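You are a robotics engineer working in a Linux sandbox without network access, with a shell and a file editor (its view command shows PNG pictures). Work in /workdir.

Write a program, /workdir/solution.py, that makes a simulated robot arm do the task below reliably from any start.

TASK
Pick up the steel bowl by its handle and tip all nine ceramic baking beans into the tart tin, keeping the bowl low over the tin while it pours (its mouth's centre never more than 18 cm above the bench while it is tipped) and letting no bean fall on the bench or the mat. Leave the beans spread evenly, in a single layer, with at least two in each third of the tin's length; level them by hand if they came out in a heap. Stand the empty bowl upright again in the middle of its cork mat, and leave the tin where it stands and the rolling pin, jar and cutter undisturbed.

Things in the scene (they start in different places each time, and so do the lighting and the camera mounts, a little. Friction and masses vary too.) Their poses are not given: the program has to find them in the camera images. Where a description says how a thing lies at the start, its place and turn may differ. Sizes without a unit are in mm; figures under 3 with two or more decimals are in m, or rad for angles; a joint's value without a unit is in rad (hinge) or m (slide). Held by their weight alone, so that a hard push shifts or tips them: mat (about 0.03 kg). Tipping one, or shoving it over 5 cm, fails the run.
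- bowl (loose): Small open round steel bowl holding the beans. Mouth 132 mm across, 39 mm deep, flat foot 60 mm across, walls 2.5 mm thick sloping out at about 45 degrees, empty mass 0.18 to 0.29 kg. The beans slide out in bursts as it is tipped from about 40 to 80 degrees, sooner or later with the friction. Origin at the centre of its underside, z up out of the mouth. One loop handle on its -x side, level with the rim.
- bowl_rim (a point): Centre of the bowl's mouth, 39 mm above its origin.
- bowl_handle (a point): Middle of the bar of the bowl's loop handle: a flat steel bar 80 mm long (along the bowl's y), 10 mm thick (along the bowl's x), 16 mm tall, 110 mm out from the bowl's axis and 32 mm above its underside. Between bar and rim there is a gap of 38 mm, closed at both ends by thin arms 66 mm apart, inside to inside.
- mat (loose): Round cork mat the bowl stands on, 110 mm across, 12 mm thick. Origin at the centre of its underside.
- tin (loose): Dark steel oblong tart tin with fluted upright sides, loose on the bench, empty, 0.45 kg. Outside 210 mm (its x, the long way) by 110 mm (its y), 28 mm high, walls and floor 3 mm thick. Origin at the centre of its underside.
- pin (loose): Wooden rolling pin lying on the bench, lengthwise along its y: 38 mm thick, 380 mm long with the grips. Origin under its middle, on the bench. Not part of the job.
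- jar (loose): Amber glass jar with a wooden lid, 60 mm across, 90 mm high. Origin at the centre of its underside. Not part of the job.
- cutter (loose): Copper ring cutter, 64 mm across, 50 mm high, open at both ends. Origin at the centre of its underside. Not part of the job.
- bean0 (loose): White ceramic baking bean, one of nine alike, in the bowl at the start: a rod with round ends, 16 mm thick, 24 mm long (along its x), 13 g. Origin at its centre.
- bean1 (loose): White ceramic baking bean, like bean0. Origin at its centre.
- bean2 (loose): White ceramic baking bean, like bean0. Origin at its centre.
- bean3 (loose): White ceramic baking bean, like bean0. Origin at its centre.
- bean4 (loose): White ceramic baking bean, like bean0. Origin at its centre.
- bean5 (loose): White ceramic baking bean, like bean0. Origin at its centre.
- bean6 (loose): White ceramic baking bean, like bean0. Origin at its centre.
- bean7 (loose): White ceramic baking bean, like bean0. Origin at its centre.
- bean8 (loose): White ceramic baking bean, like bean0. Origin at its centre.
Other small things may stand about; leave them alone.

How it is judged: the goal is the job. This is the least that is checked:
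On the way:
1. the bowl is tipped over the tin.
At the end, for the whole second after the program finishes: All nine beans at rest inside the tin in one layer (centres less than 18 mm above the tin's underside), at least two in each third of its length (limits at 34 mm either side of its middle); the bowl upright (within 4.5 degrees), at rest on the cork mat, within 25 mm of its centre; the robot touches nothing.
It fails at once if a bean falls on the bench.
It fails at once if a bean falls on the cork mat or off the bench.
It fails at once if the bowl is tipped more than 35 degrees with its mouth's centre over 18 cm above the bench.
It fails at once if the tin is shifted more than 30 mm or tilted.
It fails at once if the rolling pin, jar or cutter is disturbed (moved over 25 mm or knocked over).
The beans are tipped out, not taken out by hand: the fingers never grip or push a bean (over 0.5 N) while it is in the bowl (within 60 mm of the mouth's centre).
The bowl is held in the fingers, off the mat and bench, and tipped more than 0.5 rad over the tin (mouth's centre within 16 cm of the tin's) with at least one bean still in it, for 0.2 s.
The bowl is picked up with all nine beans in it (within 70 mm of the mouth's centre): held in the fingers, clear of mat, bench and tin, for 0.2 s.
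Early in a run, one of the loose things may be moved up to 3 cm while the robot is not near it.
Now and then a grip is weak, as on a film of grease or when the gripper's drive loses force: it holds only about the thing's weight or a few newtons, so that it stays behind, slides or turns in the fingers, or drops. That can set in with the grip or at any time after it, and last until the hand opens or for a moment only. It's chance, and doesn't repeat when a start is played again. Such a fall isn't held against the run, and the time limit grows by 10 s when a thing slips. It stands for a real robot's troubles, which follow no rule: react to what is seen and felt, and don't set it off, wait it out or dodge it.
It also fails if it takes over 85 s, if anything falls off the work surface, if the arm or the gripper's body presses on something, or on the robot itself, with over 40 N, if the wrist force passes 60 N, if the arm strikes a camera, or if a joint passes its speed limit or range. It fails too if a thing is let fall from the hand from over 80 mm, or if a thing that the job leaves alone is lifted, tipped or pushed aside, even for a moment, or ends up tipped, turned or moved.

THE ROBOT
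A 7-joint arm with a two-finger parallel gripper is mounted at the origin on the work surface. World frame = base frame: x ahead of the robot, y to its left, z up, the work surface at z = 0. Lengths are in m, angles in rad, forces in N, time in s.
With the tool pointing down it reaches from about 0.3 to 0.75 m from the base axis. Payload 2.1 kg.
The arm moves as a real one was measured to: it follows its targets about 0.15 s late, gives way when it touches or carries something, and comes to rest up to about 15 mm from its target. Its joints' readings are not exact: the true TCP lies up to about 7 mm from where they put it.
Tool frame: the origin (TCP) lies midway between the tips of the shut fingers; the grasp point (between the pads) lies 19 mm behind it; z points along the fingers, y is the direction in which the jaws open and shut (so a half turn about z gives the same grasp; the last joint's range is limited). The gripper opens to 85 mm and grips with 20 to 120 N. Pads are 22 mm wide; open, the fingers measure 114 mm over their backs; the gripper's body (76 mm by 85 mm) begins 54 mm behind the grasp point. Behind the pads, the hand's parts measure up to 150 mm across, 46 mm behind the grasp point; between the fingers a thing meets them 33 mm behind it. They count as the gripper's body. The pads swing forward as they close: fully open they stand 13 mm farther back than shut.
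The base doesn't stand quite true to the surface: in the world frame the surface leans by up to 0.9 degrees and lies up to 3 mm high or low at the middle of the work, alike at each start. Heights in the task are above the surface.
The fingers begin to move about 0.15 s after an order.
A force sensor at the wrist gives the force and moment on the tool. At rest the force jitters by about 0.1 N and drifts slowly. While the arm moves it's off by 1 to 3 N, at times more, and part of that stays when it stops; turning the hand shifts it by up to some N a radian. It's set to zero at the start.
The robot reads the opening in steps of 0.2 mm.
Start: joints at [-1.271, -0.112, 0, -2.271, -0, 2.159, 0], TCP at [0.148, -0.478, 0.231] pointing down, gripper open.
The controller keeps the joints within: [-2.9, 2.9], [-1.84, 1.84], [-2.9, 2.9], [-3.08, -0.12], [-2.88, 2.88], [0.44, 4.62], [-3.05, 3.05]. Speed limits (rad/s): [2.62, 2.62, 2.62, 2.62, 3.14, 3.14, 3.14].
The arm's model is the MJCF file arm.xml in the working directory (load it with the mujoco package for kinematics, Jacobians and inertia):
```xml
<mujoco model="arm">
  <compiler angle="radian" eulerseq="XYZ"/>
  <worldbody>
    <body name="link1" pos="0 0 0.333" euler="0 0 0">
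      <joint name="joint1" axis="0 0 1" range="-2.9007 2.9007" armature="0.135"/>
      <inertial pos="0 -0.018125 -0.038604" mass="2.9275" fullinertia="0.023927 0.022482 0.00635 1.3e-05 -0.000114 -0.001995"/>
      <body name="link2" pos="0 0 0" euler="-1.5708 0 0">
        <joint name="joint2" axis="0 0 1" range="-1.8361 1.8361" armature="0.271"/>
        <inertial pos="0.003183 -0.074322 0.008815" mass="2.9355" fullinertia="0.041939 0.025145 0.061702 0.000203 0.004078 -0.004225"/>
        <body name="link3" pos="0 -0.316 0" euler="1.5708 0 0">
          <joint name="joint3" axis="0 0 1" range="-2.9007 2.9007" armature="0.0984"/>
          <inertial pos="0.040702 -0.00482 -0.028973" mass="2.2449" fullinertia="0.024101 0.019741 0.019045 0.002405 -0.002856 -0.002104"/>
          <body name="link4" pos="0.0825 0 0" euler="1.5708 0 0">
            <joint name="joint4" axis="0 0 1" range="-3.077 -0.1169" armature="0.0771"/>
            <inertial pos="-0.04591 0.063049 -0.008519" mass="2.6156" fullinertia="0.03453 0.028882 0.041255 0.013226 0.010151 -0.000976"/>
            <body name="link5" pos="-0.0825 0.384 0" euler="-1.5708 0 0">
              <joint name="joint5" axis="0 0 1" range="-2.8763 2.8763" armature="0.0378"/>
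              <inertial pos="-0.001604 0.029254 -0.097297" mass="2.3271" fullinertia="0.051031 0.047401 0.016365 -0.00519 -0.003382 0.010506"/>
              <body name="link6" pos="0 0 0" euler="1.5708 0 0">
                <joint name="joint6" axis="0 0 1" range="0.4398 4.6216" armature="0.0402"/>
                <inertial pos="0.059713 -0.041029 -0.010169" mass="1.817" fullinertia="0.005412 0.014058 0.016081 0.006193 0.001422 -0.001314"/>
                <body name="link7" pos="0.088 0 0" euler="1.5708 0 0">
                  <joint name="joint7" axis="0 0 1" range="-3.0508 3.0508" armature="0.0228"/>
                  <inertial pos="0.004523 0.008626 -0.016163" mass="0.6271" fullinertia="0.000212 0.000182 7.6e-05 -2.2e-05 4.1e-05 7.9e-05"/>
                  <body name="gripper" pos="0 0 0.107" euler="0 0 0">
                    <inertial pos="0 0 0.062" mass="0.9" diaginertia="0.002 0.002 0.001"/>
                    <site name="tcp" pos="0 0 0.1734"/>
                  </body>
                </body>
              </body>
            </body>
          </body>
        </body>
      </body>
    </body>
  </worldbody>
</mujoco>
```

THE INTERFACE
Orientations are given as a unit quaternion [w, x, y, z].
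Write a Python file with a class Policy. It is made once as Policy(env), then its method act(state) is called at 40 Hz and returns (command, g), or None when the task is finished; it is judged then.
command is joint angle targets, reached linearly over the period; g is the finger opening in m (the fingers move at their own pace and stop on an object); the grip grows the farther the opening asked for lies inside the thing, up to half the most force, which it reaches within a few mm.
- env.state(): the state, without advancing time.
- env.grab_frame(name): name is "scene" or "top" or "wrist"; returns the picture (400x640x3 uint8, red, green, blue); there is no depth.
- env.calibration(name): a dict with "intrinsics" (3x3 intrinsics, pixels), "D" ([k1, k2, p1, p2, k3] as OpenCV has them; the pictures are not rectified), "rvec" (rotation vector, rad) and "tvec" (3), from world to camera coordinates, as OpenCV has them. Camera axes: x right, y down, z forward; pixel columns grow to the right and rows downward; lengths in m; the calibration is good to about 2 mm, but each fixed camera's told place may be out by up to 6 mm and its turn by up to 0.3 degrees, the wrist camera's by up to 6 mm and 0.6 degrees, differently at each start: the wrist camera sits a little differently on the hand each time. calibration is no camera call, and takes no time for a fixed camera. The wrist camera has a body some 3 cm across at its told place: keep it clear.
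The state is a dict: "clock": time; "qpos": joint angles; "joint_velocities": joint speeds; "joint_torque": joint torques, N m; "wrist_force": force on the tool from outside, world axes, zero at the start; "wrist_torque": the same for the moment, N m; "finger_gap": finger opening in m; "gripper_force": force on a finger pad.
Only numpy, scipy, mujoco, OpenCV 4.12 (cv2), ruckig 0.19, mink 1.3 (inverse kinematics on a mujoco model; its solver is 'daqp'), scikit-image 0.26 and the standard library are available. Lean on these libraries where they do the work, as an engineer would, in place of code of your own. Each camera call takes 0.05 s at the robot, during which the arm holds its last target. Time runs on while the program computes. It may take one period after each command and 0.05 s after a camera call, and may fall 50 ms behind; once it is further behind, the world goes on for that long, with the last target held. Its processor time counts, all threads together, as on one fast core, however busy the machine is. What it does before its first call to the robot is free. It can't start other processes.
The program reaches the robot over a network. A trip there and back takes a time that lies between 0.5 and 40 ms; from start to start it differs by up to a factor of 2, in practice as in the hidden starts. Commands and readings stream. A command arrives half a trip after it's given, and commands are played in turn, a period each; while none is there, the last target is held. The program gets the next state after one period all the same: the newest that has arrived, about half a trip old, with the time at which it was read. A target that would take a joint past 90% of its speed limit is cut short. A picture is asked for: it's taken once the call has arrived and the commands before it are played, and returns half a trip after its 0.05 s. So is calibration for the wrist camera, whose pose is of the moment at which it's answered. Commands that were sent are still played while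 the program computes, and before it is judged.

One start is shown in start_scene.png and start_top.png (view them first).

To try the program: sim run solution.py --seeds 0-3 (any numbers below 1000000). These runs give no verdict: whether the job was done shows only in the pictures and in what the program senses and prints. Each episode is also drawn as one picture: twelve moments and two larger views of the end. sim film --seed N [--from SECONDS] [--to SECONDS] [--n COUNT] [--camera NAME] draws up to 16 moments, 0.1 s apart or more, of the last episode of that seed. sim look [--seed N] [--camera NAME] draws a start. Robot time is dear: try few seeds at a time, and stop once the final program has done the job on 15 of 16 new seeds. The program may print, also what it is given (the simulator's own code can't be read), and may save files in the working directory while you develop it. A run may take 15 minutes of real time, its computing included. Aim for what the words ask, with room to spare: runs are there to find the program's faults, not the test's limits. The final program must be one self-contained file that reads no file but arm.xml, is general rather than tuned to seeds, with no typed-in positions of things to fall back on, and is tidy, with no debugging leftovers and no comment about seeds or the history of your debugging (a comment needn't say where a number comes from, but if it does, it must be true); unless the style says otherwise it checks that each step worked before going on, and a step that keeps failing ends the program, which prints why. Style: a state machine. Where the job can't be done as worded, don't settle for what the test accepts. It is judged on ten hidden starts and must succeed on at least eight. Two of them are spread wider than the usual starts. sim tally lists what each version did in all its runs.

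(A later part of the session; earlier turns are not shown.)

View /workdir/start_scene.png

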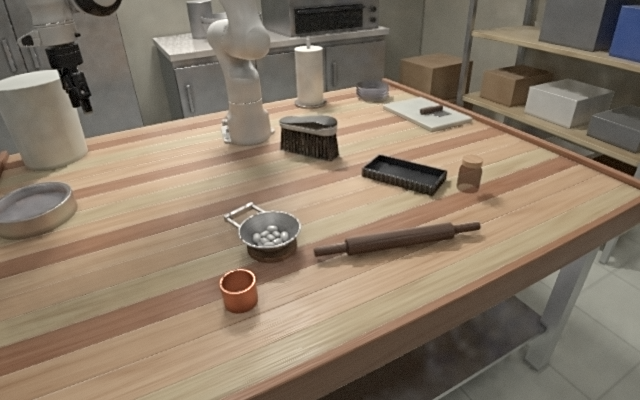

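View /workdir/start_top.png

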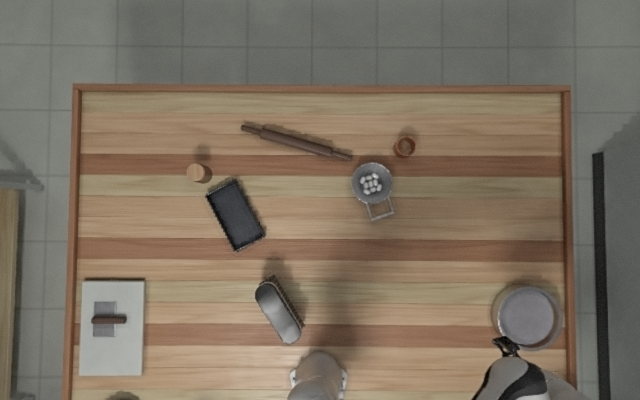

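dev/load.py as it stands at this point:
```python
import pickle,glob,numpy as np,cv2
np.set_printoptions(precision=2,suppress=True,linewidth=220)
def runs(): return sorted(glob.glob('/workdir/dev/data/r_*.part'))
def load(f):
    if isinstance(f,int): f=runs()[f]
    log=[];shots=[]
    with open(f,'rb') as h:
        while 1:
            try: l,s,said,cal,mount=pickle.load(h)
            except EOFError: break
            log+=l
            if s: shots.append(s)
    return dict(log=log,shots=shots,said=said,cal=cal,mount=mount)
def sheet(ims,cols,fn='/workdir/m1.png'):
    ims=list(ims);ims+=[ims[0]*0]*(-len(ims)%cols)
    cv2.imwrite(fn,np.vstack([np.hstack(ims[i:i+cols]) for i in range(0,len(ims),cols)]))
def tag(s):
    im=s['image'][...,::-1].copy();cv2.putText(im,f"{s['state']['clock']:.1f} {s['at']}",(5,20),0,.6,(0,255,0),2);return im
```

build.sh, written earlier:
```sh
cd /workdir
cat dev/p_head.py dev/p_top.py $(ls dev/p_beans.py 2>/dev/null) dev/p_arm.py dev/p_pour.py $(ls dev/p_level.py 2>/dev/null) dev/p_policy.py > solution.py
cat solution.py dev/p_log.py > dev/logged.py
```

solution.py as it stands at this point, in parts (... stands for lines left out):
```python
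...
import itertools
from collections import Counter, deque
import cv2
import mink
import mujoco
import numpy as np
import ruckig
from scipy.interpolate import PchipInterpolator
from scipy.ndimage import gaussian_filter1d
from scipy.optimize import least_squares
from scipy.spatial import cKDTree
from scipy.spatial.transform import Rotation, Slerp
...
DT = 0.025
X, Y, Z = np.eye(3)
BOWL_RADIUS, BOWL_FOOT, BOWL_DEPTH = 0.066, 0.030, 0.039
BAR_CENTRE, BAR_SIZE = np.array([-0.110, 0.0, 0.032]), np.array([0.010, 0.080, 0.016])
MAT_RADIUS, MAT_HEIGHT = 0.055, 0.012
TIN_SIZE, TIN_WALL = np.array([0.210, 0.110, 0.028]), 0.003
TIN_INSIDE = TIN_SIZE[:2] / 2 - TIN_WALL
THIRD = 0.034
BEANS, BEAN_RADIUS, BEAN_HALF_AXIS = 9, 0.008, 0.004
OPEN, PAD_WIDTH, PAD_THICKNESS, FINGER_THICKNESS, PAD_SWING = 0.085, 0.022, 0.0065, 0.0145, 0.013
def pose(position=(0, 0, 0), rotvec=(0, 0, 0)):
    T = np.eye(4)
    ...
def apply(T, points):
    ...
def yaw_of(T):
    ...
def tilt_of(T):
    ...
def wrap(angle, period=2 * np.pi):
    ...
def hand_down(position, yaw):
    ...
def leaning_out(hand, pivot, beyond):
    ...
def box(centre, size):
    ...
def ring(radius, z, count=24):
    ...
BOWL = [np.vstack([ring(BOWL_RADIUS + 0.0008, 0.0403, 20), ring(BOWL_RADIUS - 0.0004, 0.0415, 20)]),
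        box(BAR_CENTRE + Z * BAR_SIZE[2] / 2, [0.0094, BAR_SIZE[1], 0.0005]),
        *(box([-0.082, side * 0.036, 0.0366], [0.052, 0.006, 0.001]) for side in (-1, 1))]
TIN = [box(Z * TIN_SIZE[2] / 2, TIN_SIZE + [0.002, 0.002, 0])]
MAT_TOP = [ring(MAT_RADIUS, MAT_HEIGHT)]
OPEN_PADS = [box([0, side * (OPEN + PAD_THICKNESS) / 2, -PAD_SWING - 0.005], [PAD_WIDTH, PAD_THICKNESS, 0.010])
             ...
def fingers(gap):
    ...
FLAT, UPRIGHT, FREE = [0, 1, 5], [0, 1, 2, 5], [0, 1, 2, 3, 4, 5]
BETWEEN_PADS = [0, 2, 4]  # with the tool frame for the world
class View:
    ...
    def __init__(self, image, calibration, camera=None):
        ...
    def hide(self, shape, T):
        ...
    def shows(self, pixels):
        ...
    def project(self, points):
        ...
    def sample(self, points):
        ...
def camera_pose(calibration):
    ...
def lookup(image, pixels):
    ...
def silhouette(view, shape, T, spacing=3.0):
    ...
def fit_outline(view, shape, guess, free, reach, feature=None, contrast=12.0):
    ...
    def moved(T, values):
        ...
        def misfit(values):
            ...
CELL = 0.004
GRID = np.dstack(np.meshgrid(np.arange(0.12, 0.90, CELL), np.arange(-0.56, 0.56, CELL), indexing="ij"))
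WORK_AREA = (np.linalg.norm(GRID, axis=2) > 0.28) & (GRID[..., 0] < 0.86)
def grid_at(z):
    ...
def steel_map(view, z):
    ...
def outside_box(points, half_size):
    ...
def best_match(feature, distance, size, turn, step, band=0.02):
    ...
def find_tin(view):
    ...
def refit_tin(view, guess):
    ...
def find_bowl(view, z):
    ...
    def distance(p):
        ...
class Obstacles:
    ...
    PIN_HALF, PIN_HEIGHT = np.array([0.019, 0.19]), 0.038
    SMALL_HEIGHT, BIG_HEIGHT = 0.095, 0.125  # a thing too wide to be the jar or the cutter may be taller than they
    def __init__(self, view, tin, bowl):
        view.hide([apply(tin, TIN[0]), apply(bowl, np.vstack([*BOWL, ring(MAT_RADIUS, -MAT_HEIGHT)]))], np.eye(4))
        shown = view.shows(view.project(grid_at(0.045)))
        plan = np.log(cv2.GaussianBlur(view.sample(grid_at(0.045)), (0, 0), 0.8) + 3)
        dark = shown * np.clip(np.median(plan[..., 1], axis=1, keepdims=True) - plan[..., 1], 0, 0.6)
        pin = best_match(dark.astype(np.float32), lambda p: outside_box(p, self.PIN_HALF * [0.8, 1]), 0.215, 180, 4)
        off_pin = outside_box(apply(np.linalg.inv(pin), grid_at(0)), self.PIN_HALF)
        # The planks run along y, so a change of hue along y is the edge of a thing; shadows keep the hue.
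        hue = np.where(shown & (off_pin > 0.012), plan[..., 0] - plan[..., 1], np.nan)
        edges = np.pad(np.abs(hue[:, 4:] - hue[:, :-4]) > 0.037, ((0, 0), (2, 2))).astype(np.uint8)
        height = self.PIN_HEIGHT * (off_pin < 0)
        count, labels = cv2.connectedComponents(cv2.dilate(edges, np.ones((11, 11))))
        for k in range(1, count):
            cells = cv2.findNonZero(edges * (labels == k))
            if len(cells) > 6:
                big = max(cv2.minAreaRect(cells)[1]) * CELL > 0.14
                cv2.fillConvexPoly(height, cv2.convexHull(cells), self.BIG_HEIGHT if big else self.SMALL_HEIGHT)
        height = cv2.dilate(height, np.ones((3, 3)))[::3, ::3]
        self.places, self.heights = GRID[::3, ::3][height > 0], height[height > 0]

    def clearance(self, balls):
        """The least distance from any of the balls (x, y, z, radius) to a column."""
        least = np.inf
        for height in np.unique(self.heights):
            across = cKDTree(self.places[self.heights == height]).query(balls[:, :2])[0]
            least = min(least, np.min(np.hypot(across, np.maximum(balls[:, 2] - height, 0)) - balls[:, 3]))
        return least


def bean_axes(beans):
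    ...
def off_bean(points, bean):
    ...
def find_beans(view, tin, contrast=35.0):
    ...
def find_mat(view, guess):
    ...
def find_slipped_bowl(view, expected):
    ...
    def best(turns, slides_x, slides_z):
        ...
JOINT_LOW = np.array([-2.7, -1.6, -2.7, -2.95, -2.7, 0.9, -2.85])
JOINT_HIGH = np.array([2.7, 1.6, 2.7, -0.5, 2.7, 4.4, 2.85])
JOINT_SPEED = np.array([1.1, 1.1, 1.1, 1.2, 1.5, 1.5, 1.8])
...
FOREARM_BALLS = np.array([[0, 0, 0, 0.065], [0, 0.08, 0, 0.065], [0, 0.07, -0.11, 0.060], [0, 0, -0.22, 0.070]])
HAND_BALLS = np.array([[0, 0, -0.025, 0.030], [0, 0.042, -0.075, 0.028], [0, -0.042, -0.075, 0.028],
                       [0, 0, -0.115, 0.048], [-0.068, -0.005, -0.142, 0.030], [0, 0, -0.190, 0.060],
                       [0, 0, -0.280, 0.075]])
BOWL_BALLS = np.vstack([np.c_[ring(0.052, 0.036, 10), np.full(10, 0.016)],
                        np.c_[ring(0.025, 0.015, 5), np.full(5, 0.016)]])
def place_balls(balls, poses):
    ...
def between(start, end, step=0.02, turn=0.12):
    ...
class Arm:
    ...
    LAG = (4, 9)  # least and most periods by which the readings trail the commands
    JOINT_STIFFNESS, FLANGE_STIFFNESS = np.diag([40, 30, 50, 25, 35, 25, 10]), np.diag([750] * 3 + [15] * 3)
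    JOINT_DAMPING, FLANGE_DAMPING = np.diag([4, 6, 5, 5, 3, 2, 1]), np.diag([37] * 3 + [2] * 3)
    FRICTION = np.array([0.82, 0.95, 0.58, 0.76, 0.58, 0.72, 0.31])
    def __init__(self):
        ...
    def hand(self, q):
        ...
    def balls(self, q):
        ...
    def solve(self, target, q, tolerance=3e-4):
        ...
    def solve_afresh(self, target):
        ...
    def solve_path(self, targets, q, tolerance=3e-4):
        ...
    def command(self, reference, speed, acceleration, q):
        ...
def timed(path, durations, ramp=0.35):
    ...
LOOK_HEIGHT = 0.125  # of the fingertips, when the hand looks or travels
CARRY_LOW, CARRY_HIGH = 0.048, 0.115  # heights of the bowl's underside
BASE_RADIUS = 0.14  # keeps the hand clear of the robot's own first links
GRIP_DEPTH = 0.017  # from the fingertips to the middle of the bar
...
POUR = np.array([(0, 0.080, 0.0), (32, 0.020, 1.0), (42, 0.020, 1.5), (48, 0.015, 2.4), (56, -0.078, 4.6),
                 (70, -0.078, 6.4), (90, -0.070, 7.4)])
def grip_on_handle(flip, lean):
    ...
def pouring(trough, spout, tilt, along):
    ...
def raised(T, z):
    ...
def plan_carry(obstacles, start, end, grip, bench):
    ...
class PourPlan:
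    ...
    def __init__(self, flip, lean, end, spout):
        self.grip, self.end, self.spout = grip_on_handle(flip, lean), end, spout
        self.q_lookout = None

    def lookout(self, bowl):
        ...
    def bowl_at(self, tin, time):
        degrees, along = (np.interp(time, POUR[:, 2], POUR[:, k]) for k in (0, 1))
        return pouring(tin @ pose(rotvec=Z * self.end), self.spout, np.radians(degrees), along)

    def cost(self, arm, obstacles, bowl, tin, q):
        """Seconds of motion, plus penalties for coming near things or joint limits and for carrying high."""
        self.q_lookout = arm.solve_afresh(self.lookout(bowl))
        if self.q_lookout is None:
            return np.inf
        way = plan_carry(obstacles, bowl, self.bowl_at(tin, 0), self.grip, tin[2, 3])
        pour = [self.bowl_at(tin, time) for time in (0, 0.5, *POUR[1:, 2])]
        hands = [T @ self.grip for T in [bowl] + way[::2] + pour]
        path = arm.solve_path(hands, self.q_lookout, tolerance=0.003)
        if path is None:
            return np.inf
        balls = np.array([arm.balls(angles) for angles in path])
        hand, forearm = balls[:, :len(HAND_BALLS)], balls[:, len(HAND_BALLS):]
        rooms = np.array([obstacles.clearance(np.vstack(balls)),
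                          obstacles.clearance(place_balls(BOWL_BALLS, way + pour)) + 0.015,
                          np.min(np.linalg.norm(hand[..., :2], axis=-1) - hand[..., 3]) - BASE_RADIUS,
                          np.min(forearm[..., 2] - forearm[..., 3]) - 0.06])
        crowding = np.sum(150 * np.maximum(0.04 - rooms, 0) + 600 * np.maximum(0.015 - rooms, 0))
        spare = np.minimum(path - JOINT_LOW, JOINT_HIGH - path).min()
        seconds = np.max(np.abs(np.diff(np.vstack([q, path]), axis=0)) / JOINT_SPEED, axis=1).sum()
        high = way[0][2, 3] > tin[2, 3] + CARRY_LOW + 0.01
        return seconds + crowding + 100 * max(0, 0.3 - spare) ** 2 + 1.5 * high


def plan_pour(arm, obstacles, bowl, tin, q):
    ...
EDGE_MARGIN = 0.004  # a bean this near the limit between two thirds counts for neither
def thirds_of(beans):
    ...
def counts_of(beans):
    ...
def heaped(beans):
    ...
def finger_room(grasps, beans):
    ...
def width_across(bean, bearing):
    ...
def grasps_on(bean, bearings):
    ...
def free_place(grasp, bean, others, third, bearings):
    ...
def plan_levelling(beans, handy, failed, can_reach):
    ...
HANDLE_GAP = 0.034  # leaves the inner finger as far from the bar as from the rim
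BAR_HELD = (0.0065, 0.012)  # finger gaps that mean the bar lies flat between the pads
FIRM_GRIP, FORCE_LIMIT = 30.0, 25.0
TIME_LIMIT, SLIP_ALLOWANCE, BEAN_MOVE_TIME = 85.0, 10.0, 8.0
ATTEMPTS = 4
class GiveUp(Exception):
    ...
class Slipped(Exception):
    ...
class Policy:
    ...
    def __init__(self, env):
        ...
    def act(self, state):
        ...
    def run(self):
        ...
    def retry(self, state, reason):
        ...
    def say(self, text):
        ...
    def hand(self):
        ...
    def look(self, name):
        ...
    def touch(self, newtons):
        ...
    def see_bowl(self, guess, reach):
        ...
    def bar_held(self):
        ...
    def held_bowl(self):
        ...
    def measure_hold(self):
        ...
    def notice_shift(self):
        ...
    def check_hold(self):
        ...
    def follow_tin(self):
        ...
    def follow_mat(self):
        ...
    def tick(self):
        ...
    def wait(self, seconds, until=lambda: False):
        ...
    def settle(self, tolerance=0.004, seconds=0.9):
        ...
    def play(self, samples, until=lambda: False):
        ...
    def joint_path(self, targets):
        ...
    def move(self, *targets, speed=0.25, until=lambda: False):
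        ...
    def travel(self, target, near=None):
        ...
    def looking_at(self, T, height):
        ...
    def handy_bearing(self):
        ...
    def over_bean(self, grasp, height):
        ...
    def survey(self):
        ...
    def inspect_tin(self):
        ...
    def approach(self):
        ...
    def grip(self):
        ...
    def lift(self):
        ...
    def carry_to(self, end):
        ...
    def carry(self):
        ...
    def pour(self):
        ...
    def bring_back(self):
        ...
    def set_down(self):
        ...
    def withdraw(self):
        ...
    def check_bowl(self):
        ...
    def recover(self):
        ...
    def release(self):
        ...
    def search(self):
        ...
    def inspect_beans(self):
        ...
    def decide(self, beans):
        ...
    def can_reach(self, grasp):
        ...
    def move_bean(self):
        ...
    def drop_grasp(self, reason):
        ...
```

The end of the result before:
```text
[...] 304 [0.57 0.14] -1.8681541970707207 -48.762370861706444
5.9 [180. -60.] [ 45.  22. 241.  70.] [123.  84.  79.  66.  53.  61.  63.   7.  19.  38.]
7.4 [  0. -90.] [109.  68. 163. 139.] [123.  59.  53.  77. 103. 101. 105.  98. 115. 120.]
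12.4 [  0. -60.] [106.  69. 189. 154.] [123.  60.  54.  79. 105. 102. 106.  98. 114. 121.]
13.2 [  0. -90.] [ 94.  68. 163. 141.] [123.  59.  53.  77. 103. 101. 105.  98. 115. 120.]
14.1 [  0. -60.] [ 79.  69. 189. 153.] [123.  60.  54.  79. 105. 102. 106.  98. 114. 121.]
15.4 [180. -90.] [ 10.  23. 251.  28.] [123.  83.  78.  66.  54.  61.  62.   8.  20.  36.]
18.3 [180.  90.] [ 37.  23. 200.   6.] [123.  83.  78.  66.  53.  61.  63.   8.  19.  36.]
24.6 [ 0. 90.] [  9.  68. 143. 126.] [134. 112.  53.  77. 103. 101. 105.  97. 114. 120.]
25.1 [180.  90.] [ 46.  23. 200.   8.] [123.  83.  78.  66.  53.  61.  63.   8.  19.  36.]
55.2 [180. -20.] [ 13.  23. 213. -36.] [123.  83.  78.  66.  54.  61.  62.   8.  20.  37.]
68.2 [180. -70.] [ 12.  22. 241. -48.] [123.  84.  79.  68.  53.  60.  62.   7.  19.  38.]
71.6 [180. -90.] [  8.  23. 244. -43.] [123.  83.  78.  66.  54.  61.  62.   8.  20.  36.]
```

```bash
cd /workdir && python - <<'E'
def sub(p,a,b):
    s=open(p).read();assert a in s,a;open(p,'w').write(s.replace(a,b))
p='dev/p_pour.py'
sub(p,'''        self.q_lookout = None
''','''        self.q_lookout, self.shortened = None, 0.0
''')
sub(p,'''        return pouring(tin @''','''        along = max(along, POUR[:, 1].min() + self.shortened)
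        return pouring(tin @''')
sub(p,'''        pour = [self.bowl_at(tin, time) for time in (0, 0.5, *POUR[1:, 2])]
''','''        for self.shortened in (0.0, 0.02, 0.04):  # the bowl draws back less if a thing stands beyond the tin's end
            pour = [self.bowl_at(tin, time) for time in (0, 0.5, *POUR[1:, 2])]
            if obstacles.clearance(place_balls(BOWL_BALLS, pour)) > 0.012:
                break
''')
sub(p,"** 2 + 1.5 * high","** 2 + 1.5 * high + 60 * self.shortened")
sub('dev/p_top.py','''        for height in np.unique(self.heights):
            across = cKDTree(self.places[self.heights == height]).query(balls[:, :2])[0]
''','''        for height, places in self.columns.items():
            across = places.query(balls[:, :2])[0]
''')
sub('dev/p_top.py','''        self.places, self.heights = GRID[::3, ::3][height > 0], height[height > 0]
''','''        self.columns = {h: cKDTree(GRID[::3, ::3][height == h]) for h in np.unique(height[height > 0])}
        self.places, self.heights = GRID[::3, ::3][height > 0], height[height > 0] #DBG
''')
E
sh dev/build.sh; sed -i 's#/workdir/solution.py#/workdir/dev/full.py#' dev/plans.py dev/one.py dev/jar.py; awk 'length>120' solution.py
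OMP_NUM_THREADS=1 python dev/plans.py m1.png dev/looks/top_*.png | cut -c1-4,14-60,125- > /tmp/a.txt &
OMP_NUM_THREADS=1 python dev/plans.py m2.png pics/look_{20..43}.png | cut -c1-4,14-60,125- > /tmp/b.txt &
for s in 1 2; do python dev/dry.py $s 30 > /tmp/d$s.txt 2>&1 & done; wait; cat /tmp/a.txt /tmp/b.txt /tmp/d[12].txt
```

View /workdir/m2.png

View /workdir/pics/film_26_102.png

View /workdir/pics/film_26_103.png

```text
101  tin [0.52 0.11] bowl [ 0.66 -0.16] big 176 | end   0 sp -60 z  48 hand  70 fore 121 low 134 bowl  45 0.76s
300  tin [ 0.57 -0.18] bowl [0.52 0.12] big 167 | end 180 sp -20 z  48 hand  43 fore 119 low 130 bowl  25 0.48s
301  tin [0.66 0.07] bowl [ 0.48 -0.23] big 166 | end   0 sp  70 z  48 hand  75 fore  79 low 108 bowl  48 0.49s
302  tin [0.48 0.02] bowl [ 0.65 -0.2 ] big 0 | end 180 sp -90 z 115 hand  92 fore 166 low  87 bowl  49 0.52s
303  tin [0.62 0.15] bowl [ 0.53 -0.24] big 170 | end 180 sp -90 z  48 hand 122 fore 118 low 128 bowl  61 0.74s
304  tin [0.58 0.16] bowl [ 0.48 -0.26] big 151 | end 180 sp -60 z  48 hand  63 fore  29 low 128 bowl  18 0.78s
305  tin [0.61 0.09] bowl [ 0.47 -0.24] big 187 | end   0 sp  60 z  48 hand 109 fore 163 low 134 bowl  92 0.60s
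306  tin [0.65 0.16] bowl [ 0.62 -0.14] big 181 | end   0 sp  20 z  48 hand  61 fore 132 low 130 bowl  39 0.81s
307  tin [ 0.52 -0.15] bowl [0.62 0.08] big 171 | end   0 sp  60 z  48 hand 151 fore 198 low 134 bowl  92 0.75s
308  tin [0.56 0.17] bowl [ 0.59 -0.08] big 26 | end 180 sp  90 z  48 hand  83 fore  71 low  96 bowl  45 0.79s
309  tin [0.47 0.12] bowl [ 0.54 -0.11] big 35 | end 180 sp -60 z  48 hand 222 fore 318 low 134 bowl 126 0.54s
310  tin [ 0.49 -0.22] bowl [0.6  0.21] big 198 | end   0 sp  90 z  48 hand  95 fore 131 low  98 bowl  44 0.93s
311  tin [ 0.59 -0.17] bowl [0.66 0.03] big 198 | end   0 sp  60 z  48 hand 127 fore 202 low 134 bowl  43 0.49s
312  tin [ 0.45 -0.09] bowl [0.55 0.22] big 0 | end   0 sp -60 z  48 hand  37 fore 186 low 114 bowl  25 0.70s
313  tin [0.56 0.02] bowl [ 0.59 -0.3 ] big 177 | end 180 sp -60 z  48 hand  87 fore 118 low 134 bowl  43 0.75s
314  tin [ 0.6  -0.17] bowl [0.56 0.03] big 180 | end 180 sp -60 z  48 hand  45 fore  91 low 134 bowl  24 0.67s
315  tin [0.47 0.24] bowl [ 0.61 -0.07] big 45 | end   0 sp  60 z  48 hand 101 fore 190 low 134 bowl  85 0.89s
316  tin [ 0.52 -0.23] bowl [0.51 0.19] big 185 | end   0 sp  60 z  48 hand  27 fore 126 low 134 bowl  53 0.60s
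317  tin [ 0.52 -0.15] bowl [0.67 0.12] big 177 | end 180 sp -60 z  48 hand  78 fore 143 low 134 bowl  53 0.63s
318  tin [ 0.64 -0.19] bowl [0.61 0.24] big 160 | end   0 sp -90 z  48 hand  39 fore  97 low 100 bowl  17 0.80s
319  tin [0.56 0.05] bowl [ 0.49 -0.22] big 183 | end   0 sp  60 z  48 hand  75 fore 193 low 134 bowl  23 0.76s
320  tin [0.46 0.13] bowl [ 0.51 -0.08] big 36 | end 180 sp  90 z  48 hand  82 fore 205 low 128 bowl  54 0.74s
321  tin [0.47 0.19] bowl [ 0.63 -0.25] big 191 | end 180 sp -60 z  48 hand  34 fore 148 low 134 bowl  20 0.75s
322  tin [ 0.65 -0.22] bowl [0.6  0.18] big 164 | end   0 sp  70 z  48 hand  97 fore 140 low 108 bowl  53 0.79s
323  tin [0.66 0.19] bowl [ 0.6  -0.04] big 194 | end   0 sp  70 z  48 hand  83 fore  94 low 108 bowl  37 0.75s
_20  tin [ 0.48 -0.21] bowl [0.53 0.21] big 197 | end   0 sp  60 z  48 hand  44 fore 130 low 134 bowl  72 0.75s
_21  tin [0.5 0.1] bowl [ 0.55 -0.29] big 178 | end 180 sp -60 z  48 hand  77 fore 154 low 134 bowl  54 0.54s
_22  tin [ 0.59 -0.18] bowl [0.62 0.07] big 161 | end   0 sp  90 z 115 hand  93 fore 144 low 129 bowl  25 0.55s
_23  tin [0.41 0.11] bowl [ 0.52 -0.3 ] big 30 | end   0 sp  60 z  48 hand 188 fore 285 low 134 bowl  76 0.74s
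_24  tin [0.4  0.02] bowl [ 0.63 -0.17] big 0 | end   0 sp -90 z 115 hand 120 fore 216 low  87 bowl  49 0.75s
_25  tin [0.47 0.22] bowl [ 0.5  -0.09] big 196 | end   0 sp -20 z  48 hand  58 fore 136 low 130 bowl  90 0.64s
_26  tin [ 0.57 -0.28] bowl [0.66 0.09] big 167 | end   0 sp  60 z  48 hand 125 fore 231 low 134 bowl  45 0.73s
_27  tin [0.49 0.12] bowl [ 0.63 -0.03] big 0 | end   0 sp  60 z  48 hand  89 fore 204 low 134 bowl 104 0.50s
_28  tin [ 0.47 -0.28] bowl [0.51 0.25] big 168 | end   0 sp -60 z  48 hand  31 fore 127 low 134 bowl  63 1.05s
_29  tin [0.59 0.13] bowl [ 0.64 -0.22] big 158 | end   0 sp -90 z  48 hand 121 fore 144 low 129 bowl  27 0.68s
_30  tin [0.52 0.13] bowl [ 0.62 -0.1 ] big 187 | end   0 sp  20 z  48 hand  78 fore  61 low 130 bowl  98 0.55s
_31  tin [ 0.61 -0.21] bowl [0.64 0.07] big 185 | end 180 sp -60 z  48 hand  58 fore 157 low 134 bowl  18 0.73s
_32  tin [0.59 0.08] bowl [ 0.67 -0.14] big 188 | end   0 sp  20 z  48 hand  64 fore  78 low 130 bowl  39 0.53s
_33  tin [0.46 0.21] bowl [ 0.54 -0.06] big 0 | end   0 sp  60 z  48 hand 104 fore 199 low 134 bowl  76 0.65s
_34  tin [ 0.61 -0.25] bowl [0.57 0.08] big 193 | end 180 sp -60 z  48 hand  79 fore 125 low 134 bowl  17 0.56s
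_35  tin [0.61 0.2 ] bowl [ 0.59 -0.18] big 195 | end   0 sp  70 z  48 hand  56 fore  52 low 108 bowl  35 0.75s
_36  tin [0.51 0.13] bowl [ 0.55 -0.11] big 58 | end 180 sp -60 z 115 hand  29 fore 131 low 134 bowl  29 0.89s
_37  tin [0.51 0.11] bowl [ 0.61 -0.28] big 187 | end   0 sp  60 z  48 hand  75 fore 110 low 134 bowl  30 0.68s
_38  tin [ 0.62 -0.23] bowl [0.61 0.04] big 272 | end 180 sp -90 z  48 hand  50 fore  89 low 129 bowl  21 0.78s
_39  tin [0.66 0.05] bowl [ 0.52 -0.12] big 170 | end   0 sp  90 z  48 hand  90 fore 111 low 129 bowl  83 0.65s
_40  tin [0.56 0.07] bowl [ 0.54 -0.27] big 183 | end 180 sp -60 z  48 hand  71 fore 115 low 134 bowl  72 0.66s
_41  tin [0.57 0.09] bowl [ 0.64 -0.18] big 166 | end 180 sp -90 z  48 hand  82 fore 140 low  87 bowl  31 0.64s
_42  tin [ 0.6  -0.06] bowl [0.46 0.22] big 33 | end 180 sp -60 z  48 hand  78 fore 190 low 134 bowl  30 0.86s
_43  tin [ 0.61 -0.21] bowl [0.51 0.18] big 34 | end 180 sp -60 z  48 hand  75 fore 186 low 134 bowl  21 0.88s
bad 0 Counter({'333': 9, '225': 7, '233': 6, '234': 6, '224': 2}) [59.28 68.28 75.7 ]
bad 0 Counter({'333': 10, '234': 8, '225': 6, '233': 4, '224': 2}) [56.8  68.02 76.45]
```

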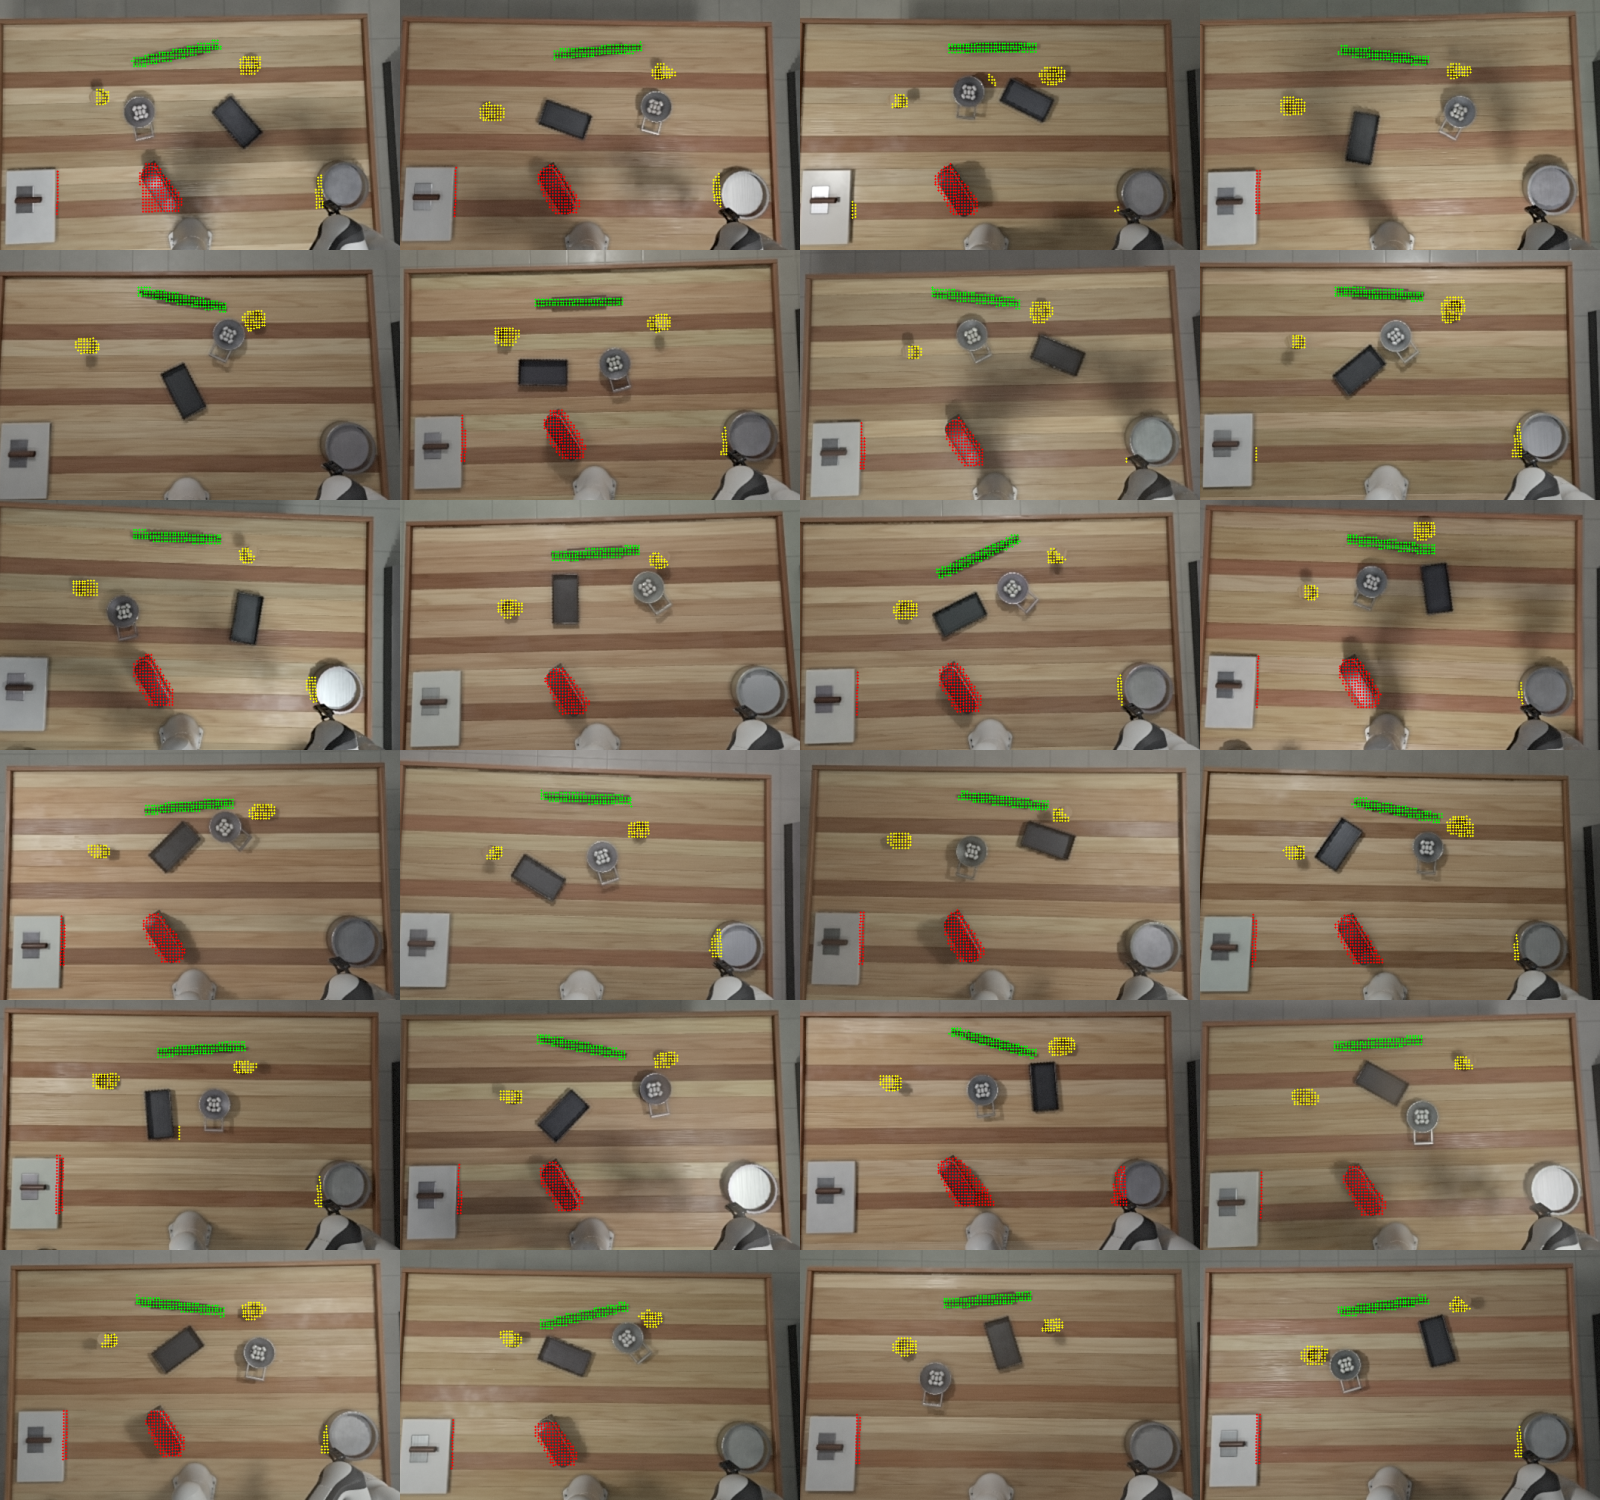

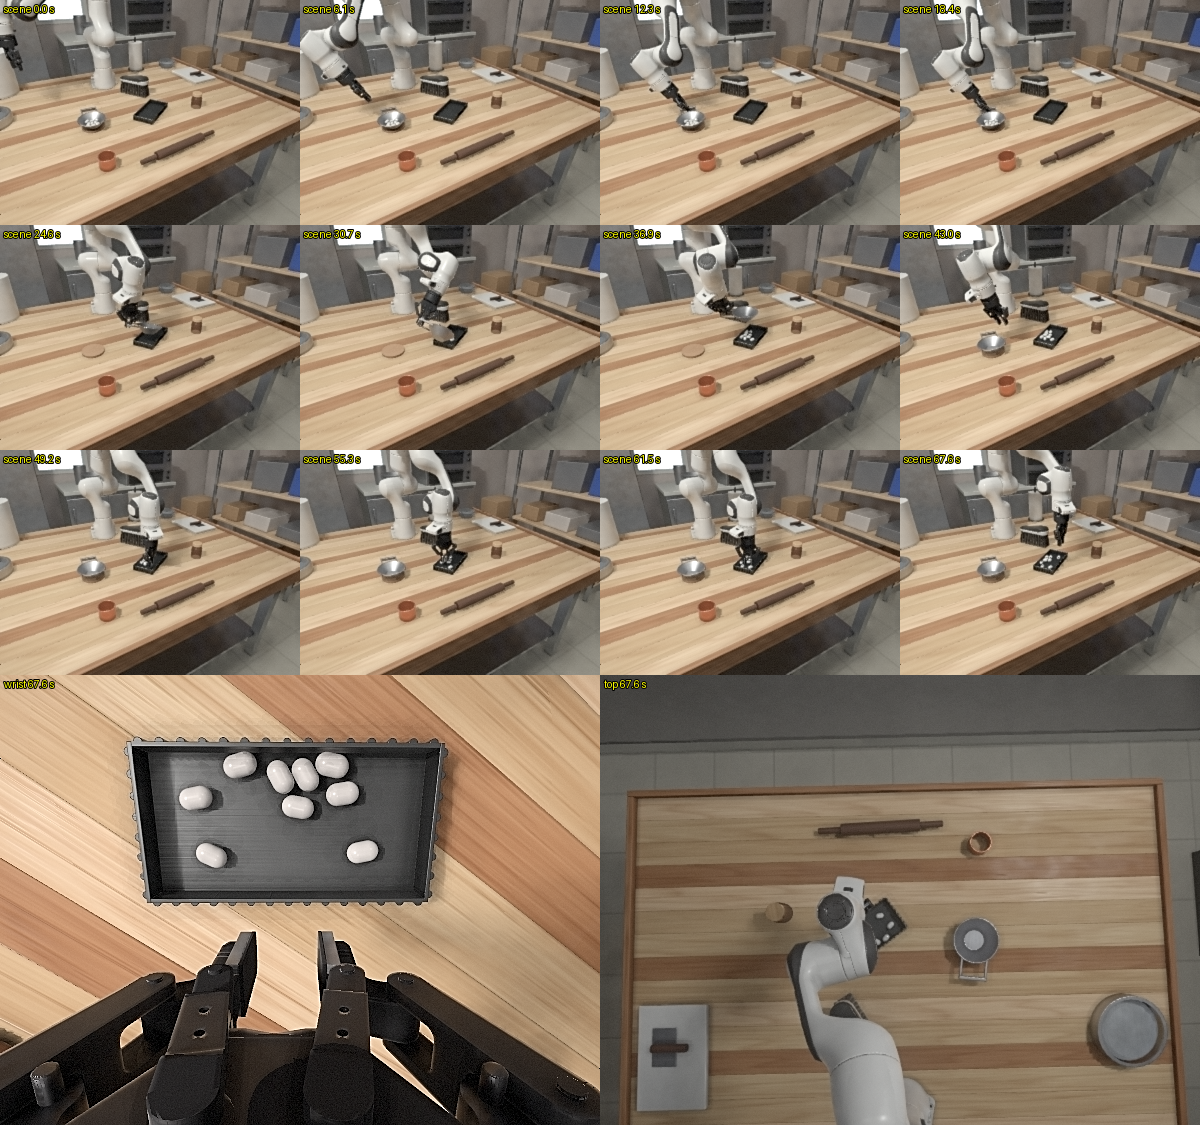

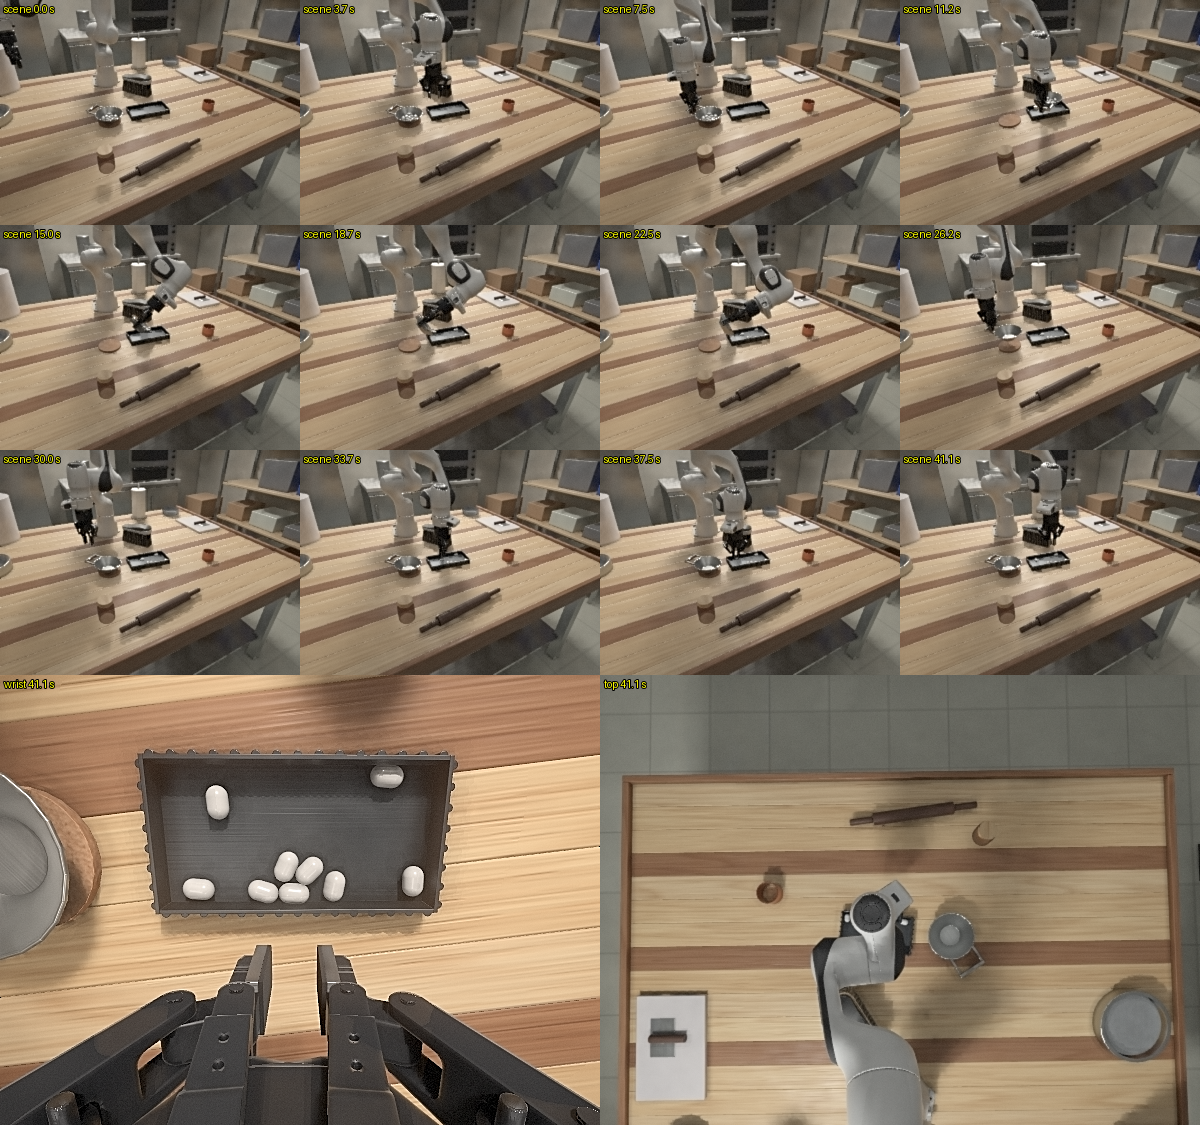

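```bash
cd /workdir && python - <<'E'
def sub(p,a,b):
    s=open(p).read();assert a in s,a;open(p,'w').write(s.replace(a,b))
sub('dev/p_top.py','''            if len(cells) > 6:
                big = max(cv2.minAreaRect(cells)[1]) * CELL > 0.14
                cv2.fillConvexPoly(height, cv2.convexHull(cells), self.BIG_HEIGHT if big else self.SMALL_HEIGHT)
''','''            width, length = np.sort(cv2.minAreaRect(cells)[1]) * CELL
            if width > 0.010:
                tall = self.BIG_HEIGHT if length > 0.14 else self.SMALL_HEIGHT
                cv2.fillConvexPoly(height, cv2.convexHull(cells), tall)
''')
E
sh dev/build.sh; cat > dev/blobs.py <<'E'
from load import *
import sys
exec(open('/workdir/dev/full.py').read().replace("            if width > 0.010:","            c=GRID[tuple(cells.mean(0)[0,::-1].astype(int))];c[0]>.33 and print(f'{width*1e3:.0f}x{length*1e3:.0f}',end=' ')\n            if width > 0.010:"))
cal=load(10)['cal']['top']
for f in sys.argv[1:]:
    v=View(cv2.imread(f)[...,::-1],cal);tin,s1=find_tin(v);bowl,s2=fit_outline(v,BOWL,find_bowl(v,MAT_HEIGHT),FLAT,2);print(f[-7:-4],end=': ');ob=Obstacles(v,tin,bowl);print(end=' | ')
E
python dev/blobs.py dev/looks/top_*.png pics/look_{20..43}.png; echo; sim run solution.py --seeds 101,104-106
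```

```text
101: 68x96 4x16 76x100  | 300: 40x52 56x99  | 301: 60x96 76x108  | 302: 62x97 1x16 89x92  | 303: 51x61 77x100  | 304: 56x92 59x93  | 305: 68x100 54x67  | 306: 60x100 48x88  | 307: 56x96 48x71  | 308: 64x100 64x96  | 309: 61x90 76x100  | 310: 68x100 53x70  | 311: 56x56 13x23 78x110  | 312: 71x97 45x72  | 313: 68x104 50x70  | 314: 56x92 60x116  | 315: 58x98 71x112  | 316: 0x0 84x100 60x96 0x4  | 317: 58x59 64x112  | 318: 43x57 68x101  | 319: 56x92 76x96  | 320: 0x48 52x56 94x94 4x16 0x0  | 321: 4x8 56x64 82x95 4x8 0x0 0x4 4x52  | 322: 52x88 80x104  | 323: 52x52 80x116  | _20: 52x60 74x98  | _21: 0x0 68x104 59x83  | _22: 52x60 16x66 72x104  | _23: 68x100 55x93  | _24: 62x97 80x93 0x4 0x0 0x4  | _25: 4x8 4x8 4x13 69x103 64x96 4x4  | _26: 52x56 80x96  | _27: 52x56 96x100  | _28: 68x104 49x64  | _29: 64x96 51x68 0x12  | _30: 64x96 52x69  | _31: 50x61 64x92  | _32: 52x92 68x100  | _33: 52x60 67x93 0x8  | _34: 64x100 48x70  | _35: 56x88 80x104 0x0 0x0 3x6  | _36: 6x48 63x116 55x87  | _37: 56x92 64x96  | _38: 60x92 82x96  | _39: 67x106 59x67  | _40: 52x56 68x96  | _41: 60x88 80x84  | _42: 64x96 44x80  | _43: 64x100 51x73  | 
seed 101: ran (59.11 s, 1.55 s of it while the program computed)
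  peaks (forces smoothed over 0.04 s; joint_speed as a share of its limit): {'wrist_N': 9.37, 'joint_speed': 0.59}
  printed:
      0.0 s  survey
      0.1 s  inspect_tin
      3.0 s  approach
      7.2 s  grip
      9.0 s  lift
     10.4 s  carry
     13.1 s  pour
     26.5 s  bring_back
     28.5 s  set_down
     31.8 s  check_bowl
     31.9 s  the bowl stands 3 mm off the mat's centre, tilted 2 deg
     31.9 s  inspect_beans
     34.5 s  beans per third: [0 4 3]
     34.5 s  move_bean
     40.9 s  inspect_beans
     42.6 s  beans per third: [1 4 3]
     42.6 s  move_bean
     48.5 s  inspect_beans
     49.8 s  beans per third: [2 4 3]
     49.8 s  move_bean
     56.0 s  inspect_beans
     57.8 s  beans per third: [3 3 3]
     57.8 s  done
seed 104: ran (50.95 s, 1.26 s of it while the program computed)
  peaks (forces smoothed over 0.04 s; joint_speed as a share of its limit): {'wrist_N': 9.04, 'joint_speed': 0.59}
  printed:
      0.0 s  survey
      0.1 s  inspect_tin
      3.0 s  approach
      6.1 s  grip
      8.0 s  lift
      9.5 s  carry
     12.2 s  pour
     26.3 s  bring_back
     28.4 s  set_down
     31.7 s  check_bowl
     31.8 s  the bowl stands 1 mm off the mat's centre, tilted 1 deg
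     31.8 s  inspect_beans
     33.5 s  beans per third: [0 4 3]
     33.5 s  move_bean
     39.6 s  inspect_beans
     41.3 s  beans per third: [1 4 3]
     41.3 s  move_bean
     47.9 s  inspect_beans
     49.6 s  beans per third: [2 4 2]
     49.6 s  done
seed 105: ran (66.38 s, 1.25 s of it while the program computed)
  peaks (forces smoothed over 0.04 s; joint_speed as a share of its limit): {'wrist_N': 9.57, 'joint_speed': 0.58}
  printed:
      0.0 s  survey
      0.1 s  inspect_tin
      3.5 s  approach
      6.9 s  grip
      8.9 s  lift
     10.3 s  carry
     14.0 s  pour
     26.4 s  bring_back
     29.4 s  set_down
     32.6 s  check_bowl
     32.7 s  the bowl stands 3 mm off the mat's centre, tilted 2 deg
     32.7 s  inspect_beans
     34.5 s  beans per third: [0 5 2]
     34.5 s  move_bean
     40.7 s  inspect_beans
     42.3 s  beans per third: [1 5 2]
     42.3 s  move_bean
     48.6 s  inspect_beans
     50.0 s  beans per third: [2 4 2]
     50.0 s  move_bean
     56.4 s  inspect_beans
     57.7 s  beans per third: [3 4 2]
     57.7 s  move_bean
     63.7 s  inspect_beans
     65.1 s  beans per third: [3 3 3]
     65.1 s  done
seed 106: ran (52.33 s, 1.28 s of it while the program computed)
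  peaks (forces smoothed over 0.04 s; joint_speed as a share of its limit): {'wrist_N': 5.34, 'joint_speed': 0.59}
  printed:
      0.0 s  survey
      0.1 s  inspect_tin
      3.6 s  approach
      6.8 s  grip
      8.6 s  lift
     10.0 s  carry
     13.8 s  pour
     26.5 s  bring_back
     28.9 s  set_down
     33.0 s  check_bowl
     33.1 s  the bowl stands 2 mm off the mat's centre, tilted 3 deg
     33.1 s  inspect_beans
     34.7 s  beans per third: [3 6 0]
     34.7 s  move_bean
     41.4 s  inspect_beans
     43.1 s  beans per third: [3 5 1]
     43.1 s  move_bean
     49.5 s  inspect_beans
     50.9 s  beans per third: [3 4 2]
     50.9 s  done
seed 101 drawn, picture: /workdir/pics/film_30_101.png
seed 104 drawn, picture: /workdir/pics/film_30_104.png
seed 105 drawn, picture: /workdir/pics/film_30_105.png
seed 106 drawn, picture: /workdir/pics/film_30_106.png
4 run
```

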